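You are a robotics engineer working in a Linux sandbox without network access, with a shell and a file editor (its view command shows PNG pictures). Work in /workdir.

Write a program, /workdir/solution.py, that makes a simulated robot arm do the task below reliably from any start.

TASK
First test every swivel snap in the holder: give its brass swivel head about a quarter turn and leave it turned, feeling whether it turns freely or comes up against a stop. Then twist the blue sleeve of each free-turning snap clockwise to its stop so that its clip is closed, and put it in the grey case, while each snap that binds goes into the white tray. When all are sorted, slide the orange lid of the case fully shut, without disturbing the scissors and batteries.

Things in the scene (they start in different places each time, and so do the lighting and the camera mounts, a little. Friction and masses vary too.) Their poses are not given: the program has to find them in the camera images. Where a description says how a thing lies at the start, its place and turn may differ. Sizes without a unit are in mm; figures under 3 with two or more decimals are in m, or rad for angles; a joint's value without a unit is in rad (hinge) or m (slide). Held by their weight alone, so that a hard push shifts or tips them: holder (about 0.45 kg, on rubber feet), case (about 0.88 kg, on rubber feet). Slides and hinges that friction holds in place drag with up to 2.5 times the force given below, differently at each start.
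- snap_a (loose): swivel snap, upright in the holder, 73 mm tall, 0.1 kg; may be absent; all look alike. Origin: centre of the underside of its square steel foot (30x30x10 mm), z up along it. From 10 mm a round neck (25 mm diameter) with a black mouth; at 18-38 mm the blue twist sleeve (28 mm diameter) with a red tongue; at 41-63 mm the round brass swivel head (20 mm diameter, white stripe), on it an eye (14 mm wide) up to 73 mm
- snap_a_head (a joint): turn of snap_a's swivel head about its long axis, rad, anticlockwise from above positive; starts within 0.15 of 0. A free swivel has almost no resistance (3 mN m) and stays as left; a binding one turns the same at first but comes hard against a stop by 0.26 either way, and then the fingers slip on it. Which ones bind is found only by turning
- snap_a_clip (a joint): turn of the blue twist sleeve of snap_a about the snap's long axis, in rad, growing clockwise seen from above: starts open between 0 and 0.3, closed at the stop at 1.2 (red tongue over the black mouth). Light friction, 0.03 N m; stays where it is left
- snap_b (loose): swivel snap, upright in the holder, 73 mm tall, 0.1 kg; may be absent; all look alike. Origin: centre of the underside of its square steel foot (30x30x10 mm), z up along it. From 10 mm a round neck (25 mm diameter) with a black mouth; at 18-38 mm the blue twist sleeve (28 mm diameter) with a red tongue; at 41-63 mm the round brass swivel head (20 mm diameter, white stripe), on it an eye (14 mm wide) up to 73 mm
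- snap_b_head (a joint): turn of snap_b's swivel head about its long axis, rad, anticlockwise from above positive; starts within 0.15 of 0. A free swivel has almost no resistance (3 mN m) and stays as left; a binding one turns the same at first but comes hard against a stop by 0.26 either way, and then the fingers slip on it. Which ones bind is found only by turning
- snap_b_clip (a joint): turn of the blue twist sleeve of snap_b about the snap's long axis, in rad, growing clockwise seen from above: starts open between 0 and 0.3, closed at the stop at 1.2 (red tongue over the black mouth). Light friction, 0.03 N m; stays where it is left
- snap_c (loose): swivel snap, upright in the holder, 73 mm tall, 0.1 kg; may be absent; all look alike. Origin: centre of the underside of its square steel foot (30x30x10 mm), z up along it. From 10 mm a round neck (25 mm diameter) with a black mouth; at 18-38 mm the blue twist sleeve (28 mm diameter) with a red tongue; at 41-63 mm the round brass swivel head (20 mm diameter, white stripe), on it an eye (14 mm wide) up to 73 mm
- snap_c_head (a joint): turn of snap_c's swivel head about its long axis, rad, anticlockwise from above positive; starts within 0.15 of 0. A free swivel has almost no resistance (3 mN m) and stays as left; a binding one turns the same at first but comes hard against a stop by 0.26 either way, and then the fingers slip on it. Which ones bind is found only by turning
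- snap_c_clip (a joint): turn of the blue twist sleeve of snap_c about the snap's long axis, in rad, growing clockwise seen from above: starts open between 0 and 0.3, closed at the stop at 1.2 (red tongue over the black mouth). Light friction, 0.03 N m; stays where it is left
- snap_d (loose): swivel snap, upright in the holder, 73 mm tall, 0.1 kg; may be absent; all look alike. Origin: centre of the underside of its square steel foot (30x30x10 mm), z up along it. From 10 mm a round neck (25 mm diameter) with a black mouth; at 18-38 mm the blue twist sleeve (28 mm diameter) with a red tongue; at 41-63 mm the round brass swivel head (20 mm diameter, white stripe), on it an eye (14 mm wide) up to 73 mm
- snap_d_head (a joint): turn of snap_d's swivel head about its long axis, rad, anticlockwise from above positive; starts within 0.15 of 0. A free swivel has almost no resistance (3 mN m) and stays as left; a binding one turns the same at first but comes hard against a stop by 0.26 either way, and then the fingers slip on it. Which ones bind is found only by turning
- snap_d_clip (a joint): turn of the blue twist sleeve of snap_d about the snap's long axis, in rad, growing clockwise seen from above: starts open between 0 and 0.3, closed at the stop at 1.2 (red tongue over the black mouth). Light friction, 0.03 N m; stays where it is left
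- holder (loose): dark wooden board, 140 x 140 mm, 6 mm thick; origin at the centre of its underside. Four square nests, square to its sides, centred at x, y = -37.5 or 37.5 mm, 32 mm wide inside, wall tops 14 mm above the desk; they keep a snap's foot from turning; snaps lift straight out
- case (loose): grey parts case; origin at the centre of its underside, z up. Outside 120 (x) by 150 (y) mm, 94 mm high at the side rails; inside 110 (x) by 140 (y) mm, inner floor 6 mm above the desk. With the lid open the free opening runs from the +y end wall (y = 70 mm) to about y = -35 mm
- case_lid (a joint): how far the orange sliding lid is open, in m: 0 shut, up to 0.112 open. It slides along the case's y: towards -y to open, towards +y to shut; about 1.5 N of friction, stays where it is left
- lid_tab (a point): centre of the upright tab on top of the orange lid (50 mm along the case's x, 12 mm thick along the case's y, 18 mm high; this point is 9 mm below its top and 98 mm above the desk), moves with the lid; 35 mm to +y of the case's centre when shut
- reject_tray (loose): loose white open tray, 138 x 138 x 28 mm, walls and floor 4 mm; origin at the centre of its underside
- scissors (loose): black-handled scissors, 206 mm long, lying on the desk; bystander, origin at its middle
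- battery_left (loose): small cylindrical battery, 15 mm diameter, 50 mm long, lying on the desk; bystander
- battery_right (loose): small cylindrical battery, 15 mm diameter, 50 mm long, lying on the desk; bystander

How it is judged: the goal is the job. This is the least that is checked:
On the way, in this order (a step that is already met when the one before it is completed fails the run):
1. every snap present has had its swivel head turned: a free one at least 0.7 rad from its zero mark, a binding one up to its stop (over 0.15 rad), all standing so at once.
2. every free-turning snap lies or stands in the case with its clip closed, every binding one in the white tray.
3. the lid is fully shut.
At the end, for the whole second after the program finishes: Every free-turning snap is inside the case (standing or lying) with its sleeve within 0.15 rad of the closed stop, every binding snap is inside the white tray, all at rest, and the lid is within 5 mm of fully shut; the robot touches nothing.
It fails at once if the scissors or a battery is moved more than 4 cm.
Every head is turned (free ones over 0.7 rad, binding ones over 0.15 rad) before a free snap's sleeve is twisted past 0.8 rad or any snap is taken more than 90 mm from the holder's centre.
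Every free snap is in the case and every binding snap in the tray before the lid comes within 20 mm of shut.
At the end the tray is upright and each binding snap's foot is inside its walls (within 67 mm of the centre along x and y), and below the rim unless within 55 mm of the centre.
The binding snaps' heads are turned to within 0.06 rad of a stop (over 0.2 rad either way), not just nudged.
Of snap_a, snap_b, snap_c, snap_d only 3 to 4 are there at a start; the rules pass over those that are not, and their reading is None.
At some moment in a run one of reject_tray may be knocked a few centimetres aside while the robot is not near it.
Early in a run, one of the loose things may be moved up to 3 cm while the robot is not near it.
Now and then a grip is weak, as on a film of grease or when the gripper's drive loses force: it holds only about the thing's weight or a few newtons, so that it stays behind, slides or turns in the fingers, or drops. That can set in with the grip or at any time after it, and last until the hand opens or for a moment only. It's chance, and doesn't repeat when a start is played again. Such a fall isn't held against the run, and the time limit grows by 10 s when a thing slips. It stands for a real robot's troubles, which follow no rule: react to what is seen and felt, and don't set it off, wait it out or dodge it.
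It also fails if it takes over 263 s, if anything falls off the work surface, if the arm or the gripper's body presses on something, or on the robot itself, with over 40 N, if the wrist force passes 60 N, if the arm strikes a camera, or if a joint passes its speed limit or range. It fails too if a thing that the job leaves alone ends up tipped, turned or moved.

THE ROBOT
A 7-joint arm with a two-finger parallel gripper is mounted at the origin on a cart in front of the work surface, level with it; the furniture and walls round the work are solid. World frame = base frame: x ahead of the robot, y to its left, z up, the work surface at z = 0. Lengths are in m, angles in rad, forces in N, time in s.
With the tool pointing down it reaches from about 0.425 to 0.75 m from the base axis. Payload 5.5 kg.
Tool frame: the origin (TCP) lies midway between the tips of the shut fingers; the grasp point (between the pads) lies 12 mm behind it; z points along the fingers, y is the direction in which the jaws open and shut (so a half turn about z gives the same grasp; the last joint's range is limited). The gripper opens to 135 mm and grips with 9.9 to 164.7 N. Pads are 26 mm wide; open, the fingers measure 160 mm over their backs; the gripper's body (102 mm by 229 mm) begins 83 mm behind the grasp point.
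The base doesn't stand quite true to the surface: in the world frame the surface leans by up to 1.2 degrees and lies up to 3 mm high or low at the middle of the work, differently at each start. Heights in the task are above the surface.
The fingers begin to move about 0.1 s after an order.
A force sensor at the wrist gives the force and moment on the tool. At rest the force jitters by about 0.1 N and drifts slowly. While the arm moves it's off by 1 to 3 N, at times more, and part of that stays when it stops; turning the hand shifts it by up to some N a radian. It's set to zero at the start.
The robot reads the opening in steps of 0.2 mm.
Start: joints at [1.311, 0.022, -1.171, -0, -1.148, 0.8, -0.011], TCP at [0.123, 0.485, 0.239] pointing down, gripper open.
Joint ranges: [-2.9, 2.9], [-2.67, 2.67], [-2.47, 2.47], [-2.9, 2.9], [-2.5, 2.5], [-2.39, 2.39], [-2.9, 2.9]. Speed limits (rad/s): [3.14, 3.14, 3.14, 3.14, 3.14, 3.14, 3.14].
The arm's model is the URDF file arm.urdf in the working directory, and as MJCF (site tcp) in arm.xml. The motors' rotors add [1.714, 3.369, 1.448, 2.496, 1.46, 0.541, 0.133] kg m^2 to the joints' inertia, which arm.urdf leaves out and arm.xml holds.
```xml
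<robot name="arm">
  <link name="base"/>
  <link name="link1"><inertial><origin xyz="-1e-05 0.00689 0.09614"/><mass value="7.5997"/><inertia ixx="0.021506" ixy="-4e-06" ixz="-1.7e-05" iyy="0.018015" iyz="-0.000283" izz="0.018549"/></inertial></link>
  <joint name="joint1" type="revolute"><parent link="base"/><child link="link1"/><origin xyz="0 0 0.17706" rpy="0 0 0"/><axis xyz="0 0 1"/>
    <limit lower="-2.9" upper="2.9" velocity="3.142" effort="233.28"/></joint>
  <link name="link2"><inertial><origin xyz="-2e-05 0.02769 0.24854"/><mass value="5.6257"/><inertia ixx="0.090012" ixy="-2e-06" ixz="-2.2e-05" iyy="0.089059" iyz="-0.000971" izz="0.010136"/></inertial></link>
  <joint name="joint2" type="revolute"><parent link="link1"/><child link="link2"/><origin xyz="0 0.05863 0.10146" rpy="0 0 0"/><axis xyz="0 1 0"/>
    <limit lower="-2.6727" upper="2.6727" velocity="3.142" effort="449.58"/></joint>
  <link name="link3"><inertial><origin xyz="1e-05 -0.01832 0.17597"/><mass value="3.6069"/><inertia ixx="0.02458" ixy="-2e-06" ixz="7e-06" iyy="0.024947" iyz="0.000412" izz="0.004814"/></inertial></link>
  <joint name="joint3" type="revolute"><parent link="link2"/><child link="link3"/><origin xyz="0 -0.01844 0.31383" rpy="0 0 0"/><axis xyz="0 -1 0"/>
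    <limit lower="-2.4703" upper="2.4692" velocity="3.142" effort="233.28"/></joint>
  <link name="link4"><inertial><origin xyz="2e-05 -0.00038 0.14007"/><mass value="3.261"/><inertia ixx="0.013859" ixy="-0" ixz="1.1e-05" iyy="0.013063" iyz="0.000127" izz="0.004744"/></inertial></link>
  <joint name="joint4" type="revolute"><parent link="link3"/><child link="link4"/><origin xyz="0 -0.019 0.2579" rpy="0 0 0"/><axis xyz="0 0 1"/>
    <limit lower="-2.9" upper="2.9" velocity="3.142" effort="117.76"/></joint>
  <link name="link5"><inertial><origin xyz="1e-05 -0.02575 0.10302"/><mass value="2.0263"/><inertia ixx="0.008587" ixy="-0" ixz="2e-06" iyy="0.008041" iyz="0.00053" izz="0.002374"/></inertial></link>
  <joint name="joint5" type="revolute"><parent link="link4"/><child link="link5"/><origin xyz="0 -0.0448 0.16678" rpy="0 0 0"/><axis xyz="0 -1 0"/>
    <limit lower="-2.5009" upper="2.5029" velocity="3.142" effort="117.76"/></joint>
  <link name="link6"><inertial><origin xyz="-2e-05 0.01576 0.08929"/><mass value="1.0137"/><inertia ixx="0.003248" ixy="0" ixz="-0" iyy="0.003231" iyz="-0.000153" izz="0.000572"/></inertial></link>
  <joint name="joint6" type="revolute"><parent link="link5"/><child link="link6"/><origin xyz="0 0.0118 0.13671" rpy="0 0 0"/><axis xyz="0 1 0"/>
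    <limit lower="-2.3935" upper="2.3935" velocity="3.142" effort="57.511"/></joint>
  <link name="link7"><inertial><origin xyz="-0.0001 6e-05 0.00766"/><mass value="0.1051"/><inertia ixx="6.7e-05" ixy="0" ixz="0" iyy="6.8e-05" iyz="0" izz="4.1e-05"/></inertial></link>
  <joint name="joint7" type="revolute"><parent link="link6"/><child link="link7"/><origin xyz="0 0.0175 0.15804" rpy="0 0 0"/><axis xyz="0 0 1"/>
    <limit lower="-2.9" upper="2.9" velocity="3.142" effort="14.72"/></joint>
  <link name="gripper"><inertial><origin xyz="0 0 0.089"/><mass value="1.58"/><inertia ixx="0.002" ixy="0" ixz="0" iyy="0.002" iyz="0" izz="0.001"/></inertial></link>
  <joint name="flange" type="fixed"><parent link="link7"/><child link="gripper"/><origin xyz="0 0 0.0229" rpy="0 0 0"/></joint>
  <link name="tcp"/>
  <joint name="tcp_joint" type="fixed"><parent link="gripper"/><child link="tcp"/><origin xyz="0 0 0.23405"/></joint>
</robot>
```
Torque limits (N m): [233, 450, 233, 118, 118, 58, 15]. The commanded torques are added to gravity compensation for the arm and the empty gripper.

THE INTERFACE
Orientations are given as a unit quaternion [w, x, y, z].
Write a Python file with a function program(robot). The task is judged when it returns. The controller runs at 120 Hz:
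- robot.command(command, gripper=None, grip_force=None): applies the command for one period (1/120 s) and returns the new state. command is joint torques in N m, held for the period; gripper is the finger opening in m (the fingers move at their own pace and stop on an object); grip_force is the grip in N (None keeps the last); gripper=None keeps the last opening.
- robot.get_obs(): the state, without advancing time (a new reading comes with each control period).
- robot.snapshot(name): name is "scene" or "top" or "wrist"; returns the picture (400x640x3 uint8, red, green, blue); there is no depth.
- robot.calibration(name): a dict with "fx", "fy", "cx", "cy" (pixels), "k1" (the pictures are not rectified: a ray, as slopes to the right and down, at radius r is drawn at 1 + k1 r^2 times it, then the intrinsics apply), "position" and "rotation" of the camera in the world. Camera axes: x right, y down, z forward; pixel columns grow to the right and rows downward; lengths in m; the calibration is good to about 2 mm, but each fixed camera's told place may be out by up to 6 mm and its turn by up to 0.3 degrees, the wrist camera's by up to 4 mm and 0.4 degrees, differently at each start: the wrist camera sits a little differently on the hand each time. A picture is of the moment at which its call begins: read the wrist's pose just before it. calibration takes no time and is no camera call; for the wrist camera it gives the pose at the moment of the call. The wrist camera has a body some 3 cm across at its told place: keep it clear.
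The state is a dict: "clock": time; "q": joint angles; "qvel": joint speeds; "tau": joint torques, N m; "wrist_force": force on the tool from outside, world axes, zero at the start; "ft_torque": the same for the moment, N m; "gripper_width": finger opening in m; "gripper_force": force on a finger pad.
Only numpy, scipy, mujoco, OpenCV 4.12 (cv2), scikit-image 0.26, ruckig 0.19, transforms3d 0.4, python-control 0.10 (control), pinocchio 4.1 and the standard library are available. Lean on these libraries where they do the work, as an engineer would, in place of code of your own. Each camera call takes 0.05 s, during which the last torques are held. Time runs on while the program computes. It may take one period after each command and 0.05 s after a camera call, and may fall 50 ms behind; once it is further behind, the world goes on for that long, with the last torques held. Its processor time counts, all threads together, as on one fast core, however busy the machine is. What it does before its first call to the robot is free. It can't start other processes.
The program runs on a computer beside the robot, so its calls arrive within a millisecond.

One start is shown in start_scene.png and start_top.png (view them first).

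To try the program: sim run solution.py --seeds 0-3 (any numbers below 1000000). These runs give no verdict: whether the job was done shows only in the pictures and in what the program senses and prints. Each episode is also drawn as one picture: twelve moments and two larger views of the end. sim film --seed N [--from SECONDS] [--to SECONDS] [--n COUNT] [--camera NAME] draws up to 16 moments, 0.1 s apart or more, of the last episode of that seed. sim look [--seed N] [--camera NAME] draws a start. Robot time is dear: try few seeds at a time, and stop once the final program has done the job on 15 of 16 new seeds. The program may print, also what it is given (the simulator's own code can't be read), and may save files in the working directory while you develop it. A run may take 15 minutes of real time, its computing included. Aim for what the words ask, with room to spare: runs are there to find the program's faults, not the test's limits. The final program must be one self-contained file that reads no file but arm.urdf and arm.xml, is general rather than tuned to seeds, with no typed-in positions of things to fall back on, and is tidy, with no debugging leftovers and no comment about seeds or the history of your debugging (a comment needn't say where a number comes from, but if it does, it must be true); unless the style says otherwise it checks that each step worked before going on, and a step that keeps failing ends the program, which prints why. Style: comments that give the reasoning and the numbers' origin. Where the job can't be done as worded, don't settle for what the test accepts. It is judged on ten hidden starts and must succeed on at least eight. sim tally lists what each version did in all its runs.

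```bash
cd /workdir; ls -la; cat arm.xml; sim --help; nproc; python3 --version
```

View /workdir/start_scene.png

View /workdir/start_top.png

```text
total 740
drwxr-xr-x  3 agent agent   4096 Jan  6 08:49 .
drwxr-xr-x 23 root  root    4096 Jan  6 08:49 ..
-rw-r--r--  1 agent agent   3487 Jan  1  1970 arm.urdf
-rw-r--r--  1 agent agent   2418 Jan  1  1970 arm.xml
drwxr-xr-x  2 agent agent   4096 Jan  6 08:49 pics
-rw-r--r--  1 agent agent 366598 Jan  1  1970 start_scene.png
-rw-r--r--  1 agent agent 367775 Jan  1  1970 start_top.png
<mujoco model="arm">
  <compiler angle="radian" eulerseq="XYZ"/>
  <worldbody>
    <body name="link1" pos="0 0 0.17706" euler="0 0 0">
      <joint name="joint1" axis="0 0 1" range="-2.9 2.9" armature="1.71"/>
      <inertial pos="-1e-05 0.00689 0.09614" mass="7.5997" fullinertia="0.021506 0.018015 0.018549 -4e-06 -1.7e-05 -0.000283"/>
      <body name="link2" pos="0 0.05863 0.10146" euler="0 0 0">
        <joint name="joint2" axis="0 1 0" range="-2.6727 2.6727" armature="3.37"/>
        <inertial pos="-2e-05 0.02769 0.24854" mass="5.6257" fullinertia="0.090012 0.089059 0.010136 -2e-06 -2.2e-05 -0.000971"/>
        <body name="link3" pos="0 -0.01844 0.31383" euler="0 0 0">
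          <joint name="joint3" axis="0 -1 0" range="-2.4703 2.4692" armature="1.45"/>
          <inertial pos="1e-05 -0.01832 0.17597" mass="3.6069" fullinertia="0.02458 0.024947 0.004814 -2e-06 7e-06 0.000412"/>
          <body name="link4" pos="0 -0.019 0.2579" euler="0 0 0">
            <joint name="joint4" axis="0 0 1" range="-2.9 2.9" armature="2.5"/>
            <inertial pos="2e-05 -0.00038 0.14007" mass="3.261" fullinertia="0.013859 0.013063 0.004744 -0 1.1e-05 0.000127"/>
            <body name="link5" pos="0 -0.0448 0.16678" euler="0 0 0">
              <joint name="joint5" axis="0 -1 0" range="-2.5009 2.5029" armature="1.46"/>
              <inertial pos="1e-05 -0.02575 0.10302" mass="2.0263" fullinertia="0.008587 0.008041 0.002374 -0 2e-06 0.00053"/>
              <body name="link6" pos="0 0.0118 0.13671" euler="0 0 0">
                <joint name="joint6" axis="0 1 0" range="-2.3935 2.3935" armature="0.541"/>
                <inertial pos="-2e-05 0.01576 0.08929" mass="1.0137" fullinertia="0.003248 0.003231 0.000572 0 -0 -0.000153"/>
                <body name="link7" pos="0 0.0175 0.15804" euler="0 0 0">
                  <joint name="joint7" axis="0 0 1" range="-2.9 2.9" armature="0.133"/>
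                  <inertial pos="-0.0001 6e-05 0.00766" mass="0.1051" fullinertia="6.7e-05 6.8e-05 4.1e-05 0 0 0"/>
                  <body name="gripper" pos="0 0 0.0229" euler="0 0 0">
                    <inertial pos="0 0 0.089" mass="1.58" diaginertia="0.002 0.002 0.001"/>
                    <site name="tcp" pos="0 0 0.23405"/>
                  </body>
                </body>
              </body>
            </body>
          </body>
        </body>
      </body>
    </body>
  </worldbody>
</mujoco>usage: sim [-h] {run,look,film,tally} ...

positional arguments:
  {run,look,film,tally}

options:
  -h, --help            show this help message and exit
4
Python 3.13.15
```

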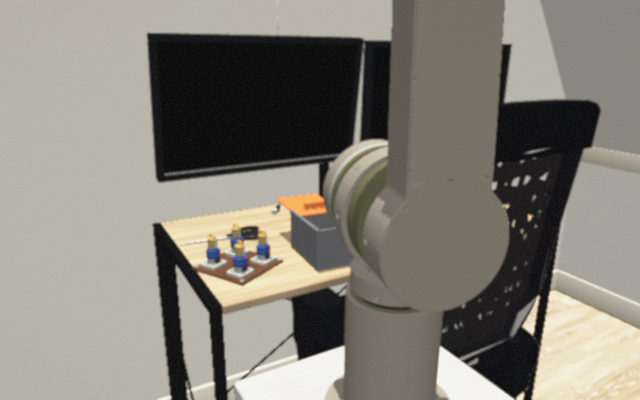

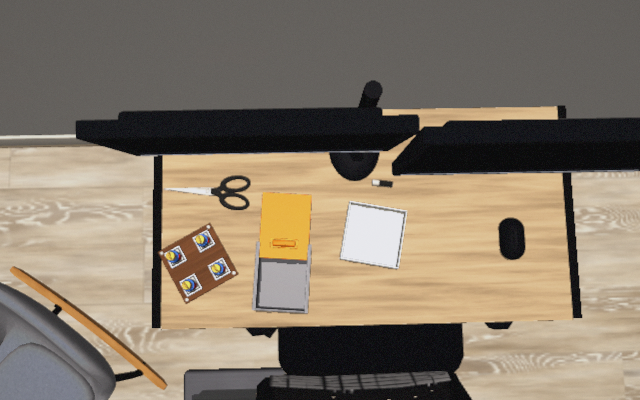

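```bash
cd /workdir; sim run --help; sim look --help; sim film --help; for s in 0 1 2 3 4 5 6 7; do sim look --seed $s --camera top; done; sim look --seed 0 --camera wrist; ls pics
```

```text
usage: sim run [-h] [--seeds SEEDS] [--film] program

positional arguments:
  program

options:
  -h, --help     show this help message and exit
  --seeds SEEDS
  --film
usage: sim look [-h] [--seed SEED] [--camera CAMERA]

options:
  -h, --help       show this help message and exit
  --seed SEED
  --camera CAMERA
usage: sim film [-h] [--seed SEED] [--from START] [--to STOP] [--n N]
                [--camera CAMERA]

options:
  -h, --help       show this help message and exit
  --seed SEED
  --from START
  --to STOP
  --n N
  --camera CAMERA
picture: /workdir/pics/look_1.png
picture: /workdir/pics/look_2.png
picture: /workdir/pics/look_3.png
picture: /workdir/pics/look_4.png
picture: /workdir/pics/look_5.png
picture: /workdir/pics/look_6.png
picture: /workdir/pics/look_7.png
picture: /workdir/pics/look_8.png
picture: /workdir/pics/look_9.png
look_1.png
look_2.png
look_3.png
look_4.png
look_5.png
look_6.png
look_7.png
look_8.png
look_9.png
```

```bash
cd /workdir; python3 -c "
import cv2,numpy as np
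ims=[cv2.imread(f'pics/look_{i}.png') for i in range(1,9)]
print(ims[0].shape)
ims=[cv2.resize(i[100:360,120:600],None,fx=1.7,fy=1.7) for i in ims]
cv2.imwrite('m.png',np.vstack([np.hstack(ims[i:i+2]) for i in range(0,8,2)]))"
```

View /workdir/m.png

View /workdir/pics/look_9.png

```text
(400, 640, 3)
```

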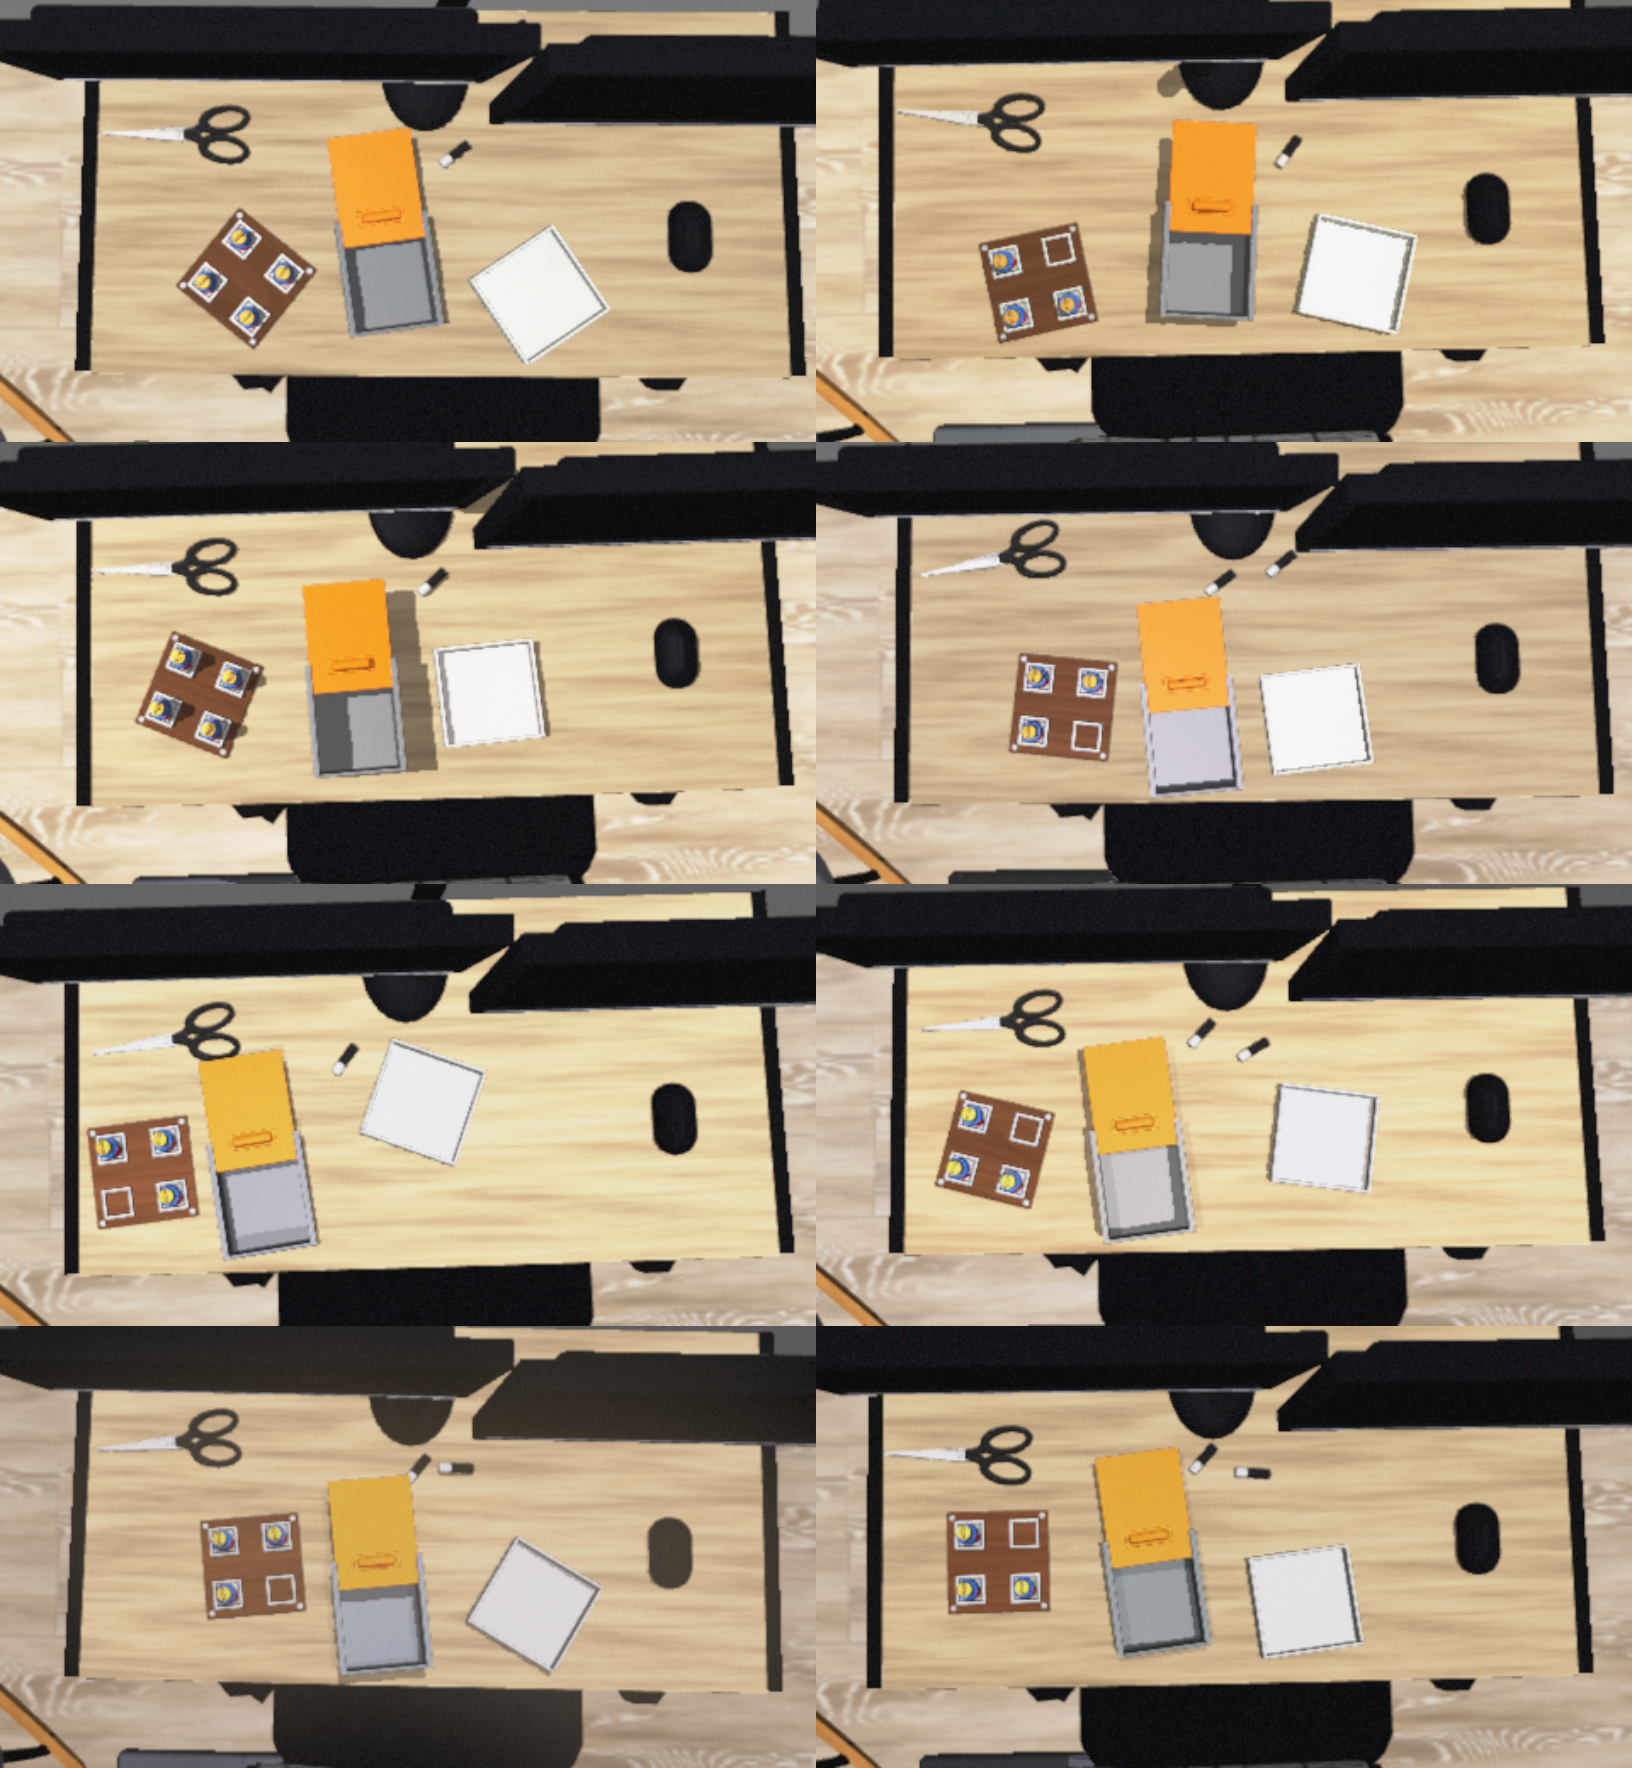

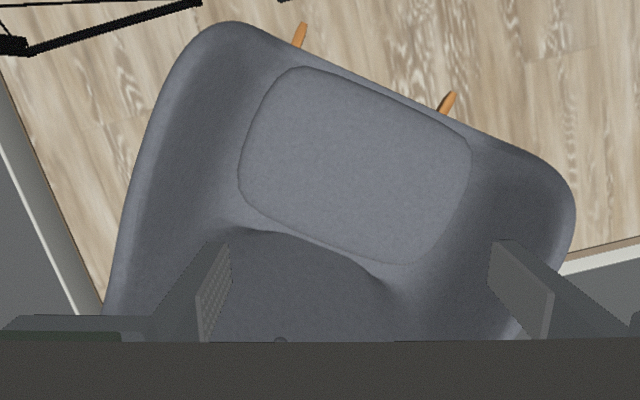

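```bash
cd /workdir; mkdir -p d; cat > p0.py <<'E'
import numpy as np, cv2, pickle, time
def program(robot):
    np.set_printoptions(precision=4,suppress=True)
    o=robot.get_obs(); print(o)
    D={}
    for n in ['top','scene','wrist']:
        c=robot.calibration(n); print(n,c)
        D[n]=(c,robot.snapshot(n))
    print(robot.get_obs())
    pickle.dump(D,open('d/p0.pkl','wb'))
E
sim run p0.py --seeds 0; ls d pics
```

```text
seed 0: ran (1.45 s)
  peaks (forces smoothed over 0.04 s; joint_speed as a share of its limit): {'wrist_N': 0.1, 'joint_speed': 0.0}
  printed:
    {'clock': 0.0, 'q': array([ 1.3106,  0.023 , -1.1716,  0.0001, -1.1481,  0.8002, -0.0114]), 'qvel': array([-0.0032, -0.0013, -0.0026, -0.0001,  0.0015,  0.0049,  0.0005]), 'tau': array([ -0.092 , -40.9689,  39.6918,  -1.7542,   3.9792,   0.039 ,
             0.006 ]), 'wrist_force': array([0., 0., 0.]), 'ft_torque': array([-0.003 , -0.002 , -0.0046]), 'gripper_force': 0.0, 'gripper_width': 0.13517099999999999}
    top {'fx': 586.0013155411593, 'fy': 586.0013155411593, 'cx': 312.1674445457295, 'cy': 205.78510093062542, 'k1': -0.00370710487891968, 'position': array([ 0.4774, -0.2352,  1.395 ]), 'rotation': array([-0.043 ,  0.7067, -0.7052,  0.0364])}
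    scene {'fx': 490.633790213377, 'fy': 490.633790213377, 'cx': 324.07419240200085, 'cy': 198.24854815802, 'k1': -0.028413381075423006, 'position': array([-0.4172,  0.3255,  0.431 ]), 'rotation': array([ 0.3085, -0.3876,  0.7022, -0.5114])}
    wrist {'fx': 404.6944722198564, 'fy': 404.6944722198564, 'cx': 317.09753126388534, 'cy': 198.1720806607999, 'k1': -0.03584622898877472, 'position': array([0.1217, 0.3909, 0.4315]), 'rotation': array([0.0177, 0.1228, 0.9819, 0.1432])}
    {'clock': 0.15, 'q': array([ 1.3106,  0.023 , -1.1716,  0.0001, -1.1481,  0.8002, -0.0114]), 'qvel': array([-0.0011,  0.    , -0.0007, -0.0008,  0.0035,  0.0017,  0.001 ]), 'tau': array([ -0.0842, -41.7024,  40.0649,  -1.7551,   3.9775,   0.0384,
            -0.0001]), 'wrist_force': array([0.0096, 0.0152, 0.02  ]), 'ft_torque': array([-0.0019, -0.009 ,  0.0037]), 'gripper_force': 0.0, 'gripper_width': 0.13517099999999999}
1 run
d:
p0.pkl

pics:
look_1.png
look_2.png
look_3.png
look_4.png
look_5.png
look_6.png
look_7.png
look_8.png
look_9.png
```

```bash
cd /workdir; cat > a0.py <<'E'
import numpy as np, cv2, pickle, mujoco
from scipy.spatial.transform import Rotation as Ro
np.set_printoptions(precision=4,suppress=True)
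D=pickle.load(open('d/p0.pkl','rb'))
def R(c): return Ro.from_quat(c['rotation'],scalar_first=True).as_matrix()
def ray(c,u,v):
    d=np.array([(u-c['cx'])/c['fx'],(v-c['cy'])/c['fy']]);s=d.copy()
    for i in range(5): s=d/(1+c['k1']*s@s)
    return R(c)@np.r_[s,1]
def hit(c,u,v,z):
    r=ray(c,u,v);return c['position']+r*(z-c['position'][2])/r[2]
m=mujoco.MjModel.from_xml_path('arm.xml');d=mujoco.MjData(m)
d.qpos[:]=[ 1.3106,  0.023 , -1.1716,  0.0001, -1.1481,  0.8002, -0.0114];mujoco.mj_forward(m,d)
p=d.site_xpos[0];Rt=d.site_xmat[0].reshape(3,3);print(p,Rt,d.xpos)
c=D['wrist'][0];print(Rt.T@(c['position']-p),Rt.T@R(c))
c=D['top'][0]
for n,u,v,z in [('holder',265,263,0),('case',350,268,0),('tray',436,272,0),('deskFL',165,317,0),('deskFR',593,321,0),('deskBL',172,148,0)]: print(n,hit(c,u,v,z))
im=np.vstack([cv2.resize(D[k][1],None,fx=2,fy=2) for k in ['top','scene']]);cv2.imwrite('m.png',im[...,::-1])
E
python3 a0.py
```

View /workdir/m.png

```text
[0.123  0.4843 0.2379] [[-0.2462 -0.9692 -0.0004]
 [-0.9692  0.2462 -0.0012]
 [ 0.0013  0.0001 -1.    ]] [[ 0.      0.      0.    ]
 [ 0.      0.      0.1771]
 [-0.0567  0.0151  0.2785]
 [-0.037   0.0173  0.5923]
 [ 0.0431  0.2442  0.687 ]
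 [ 0.1263  0.3826  0.7483]
 [ 0.1401  0.4803  0.6529]
 [ 0.1231  0.4846  0.4949]
 [ 0.1231  0.4846  0.472 ]]
[ 0.0911 -0.0217 -0.1934] [[-0.     -0.958  -0.2868]
 [ 1.     -0.0001  0.0003]
 [-0.0003 -0.2868  0.958 ]]
holder [ 0.498  -0.1105  0.    ]
case [ 0.4867 -0.3119  0.    ]
tray [ 0.4778 -0.5148  0.    ]
deskFL [0.3709 0.1234 0.    ]
deskFR [ 0.3649 -0.8787  0.    ]
deskBL [0.7754 0.1188 0.    ]
```

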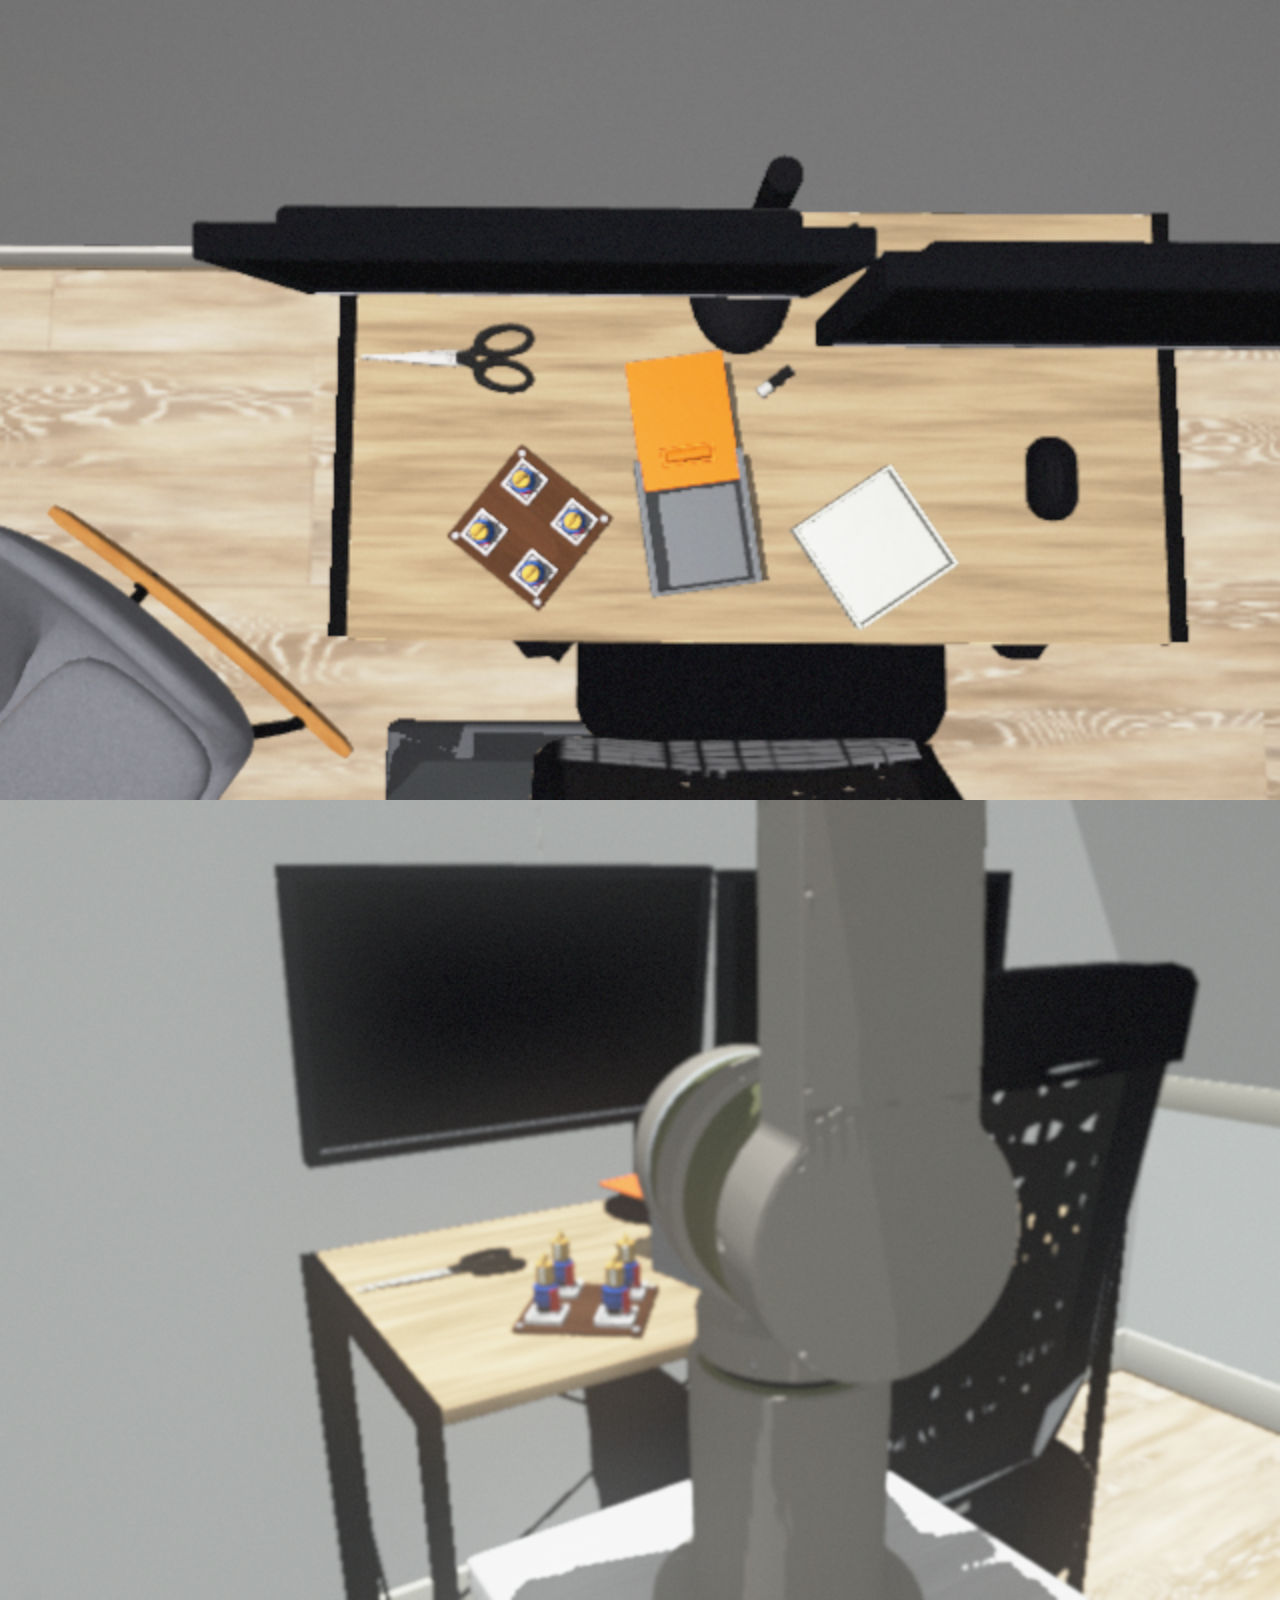

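```bash
cd /workdir; cat >> a0.py <<'E'
def tri(obs):
    A=np.zeros((3,3));b=np.zeros(3)
    for c,u,v in obs:
        r=ray(c,u,v);r/=np.linalg.norm(r);P=np.eye(3)-np.outer(r,r);A+=P;b+=P@c['position']
    return np.linalg.solve(A,b)
T=D['top'][0];S=D['scene'][0]
print('monTL',tri([(T,97,129),(S,138,33)]))
print('monBL',tri([(T,155,146),(S,153,182)]))
print('monTR',tri([(T,437,129),(S,356,34)]))
for z in (.1,.13,.16):print('mon2 BL',hit(T,409,172,z),hit(T,639,174,z))
for z in (.4,.45,.5):print('mon2 TL',hit(T,441,140,z))
for x in (0,.05,.1,.15,.2):
    r=ray(S,597,85);print('chair',S['position']+r*(x-S['position'][0])/r[0])
for z in (-.1,0,.1,.2,.3): print(hit(T,270,372,z),hit(T,465,372,z),hit(T,480,399,z))
E
python3 a0.py | tail -20
```

```text
deskBL [0.7754 0.1188 0.    ]
monTL [0.7019 0.114  0.4851]
monBL [0.7465 0.1157 0.1542]
monTR [ 0.7029 -0.4307  0.4726]
mon2 BL [ 0.6998 -0.4392  0.1   ] [ 0.6959 -0.9511  0.1   ]
mon2 BL [ 0.6946 -0.4344  0.13  ] [ 0.6908 -0.9346  0.13  ]
mon2 BL [ 0.6895 -0.4297  0.16  ] [ 0.6857 -0.918   0.16  ]
mon2 TL [ 0.7043 -0.448   0.4   ]
mon2 TL [ 0.6929 -0.4373  0.45  ]
mon2 TL [ 0.6815 -0.4266  0.5   ]
chair [ 0.     -0.376   0.3723]
chair [ 0.05   -0.4601  0.3653]
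chair [ 0.1    -0.5441  0.3583]
chair [ 0.15   -0.6282  0.3512]
chair [ 0.2    -0.7123  0.3442]
[ 0.2293 -0.1171 -0.1   ] [ 0.2312 -0.6017 -0.1   ] [ 0.1662 -0.637  -0.1   ]
[ 0.2459 -0.125   0.    ] [ 0.2477 -0.5772  0.    ] [ 0.187  -0.6101  0.    ]
[ 0.2625 -0.1329  0.1   ] [ 0.2641 -0.5526  0.1   ] [ 0.2079 -0.5832  0.1   ]
[ 0.2791 -0.1408  0.2   ] [ 0.2806 -0.5281  0.2   ] [ 0.2287 -0.5564  0.2   ]
[ 0.2956 -0.1487  0.3   ] [ 0.2971 -0.5036  0.3   ] [ 0.2495 -0.5295  0.3   ]
```

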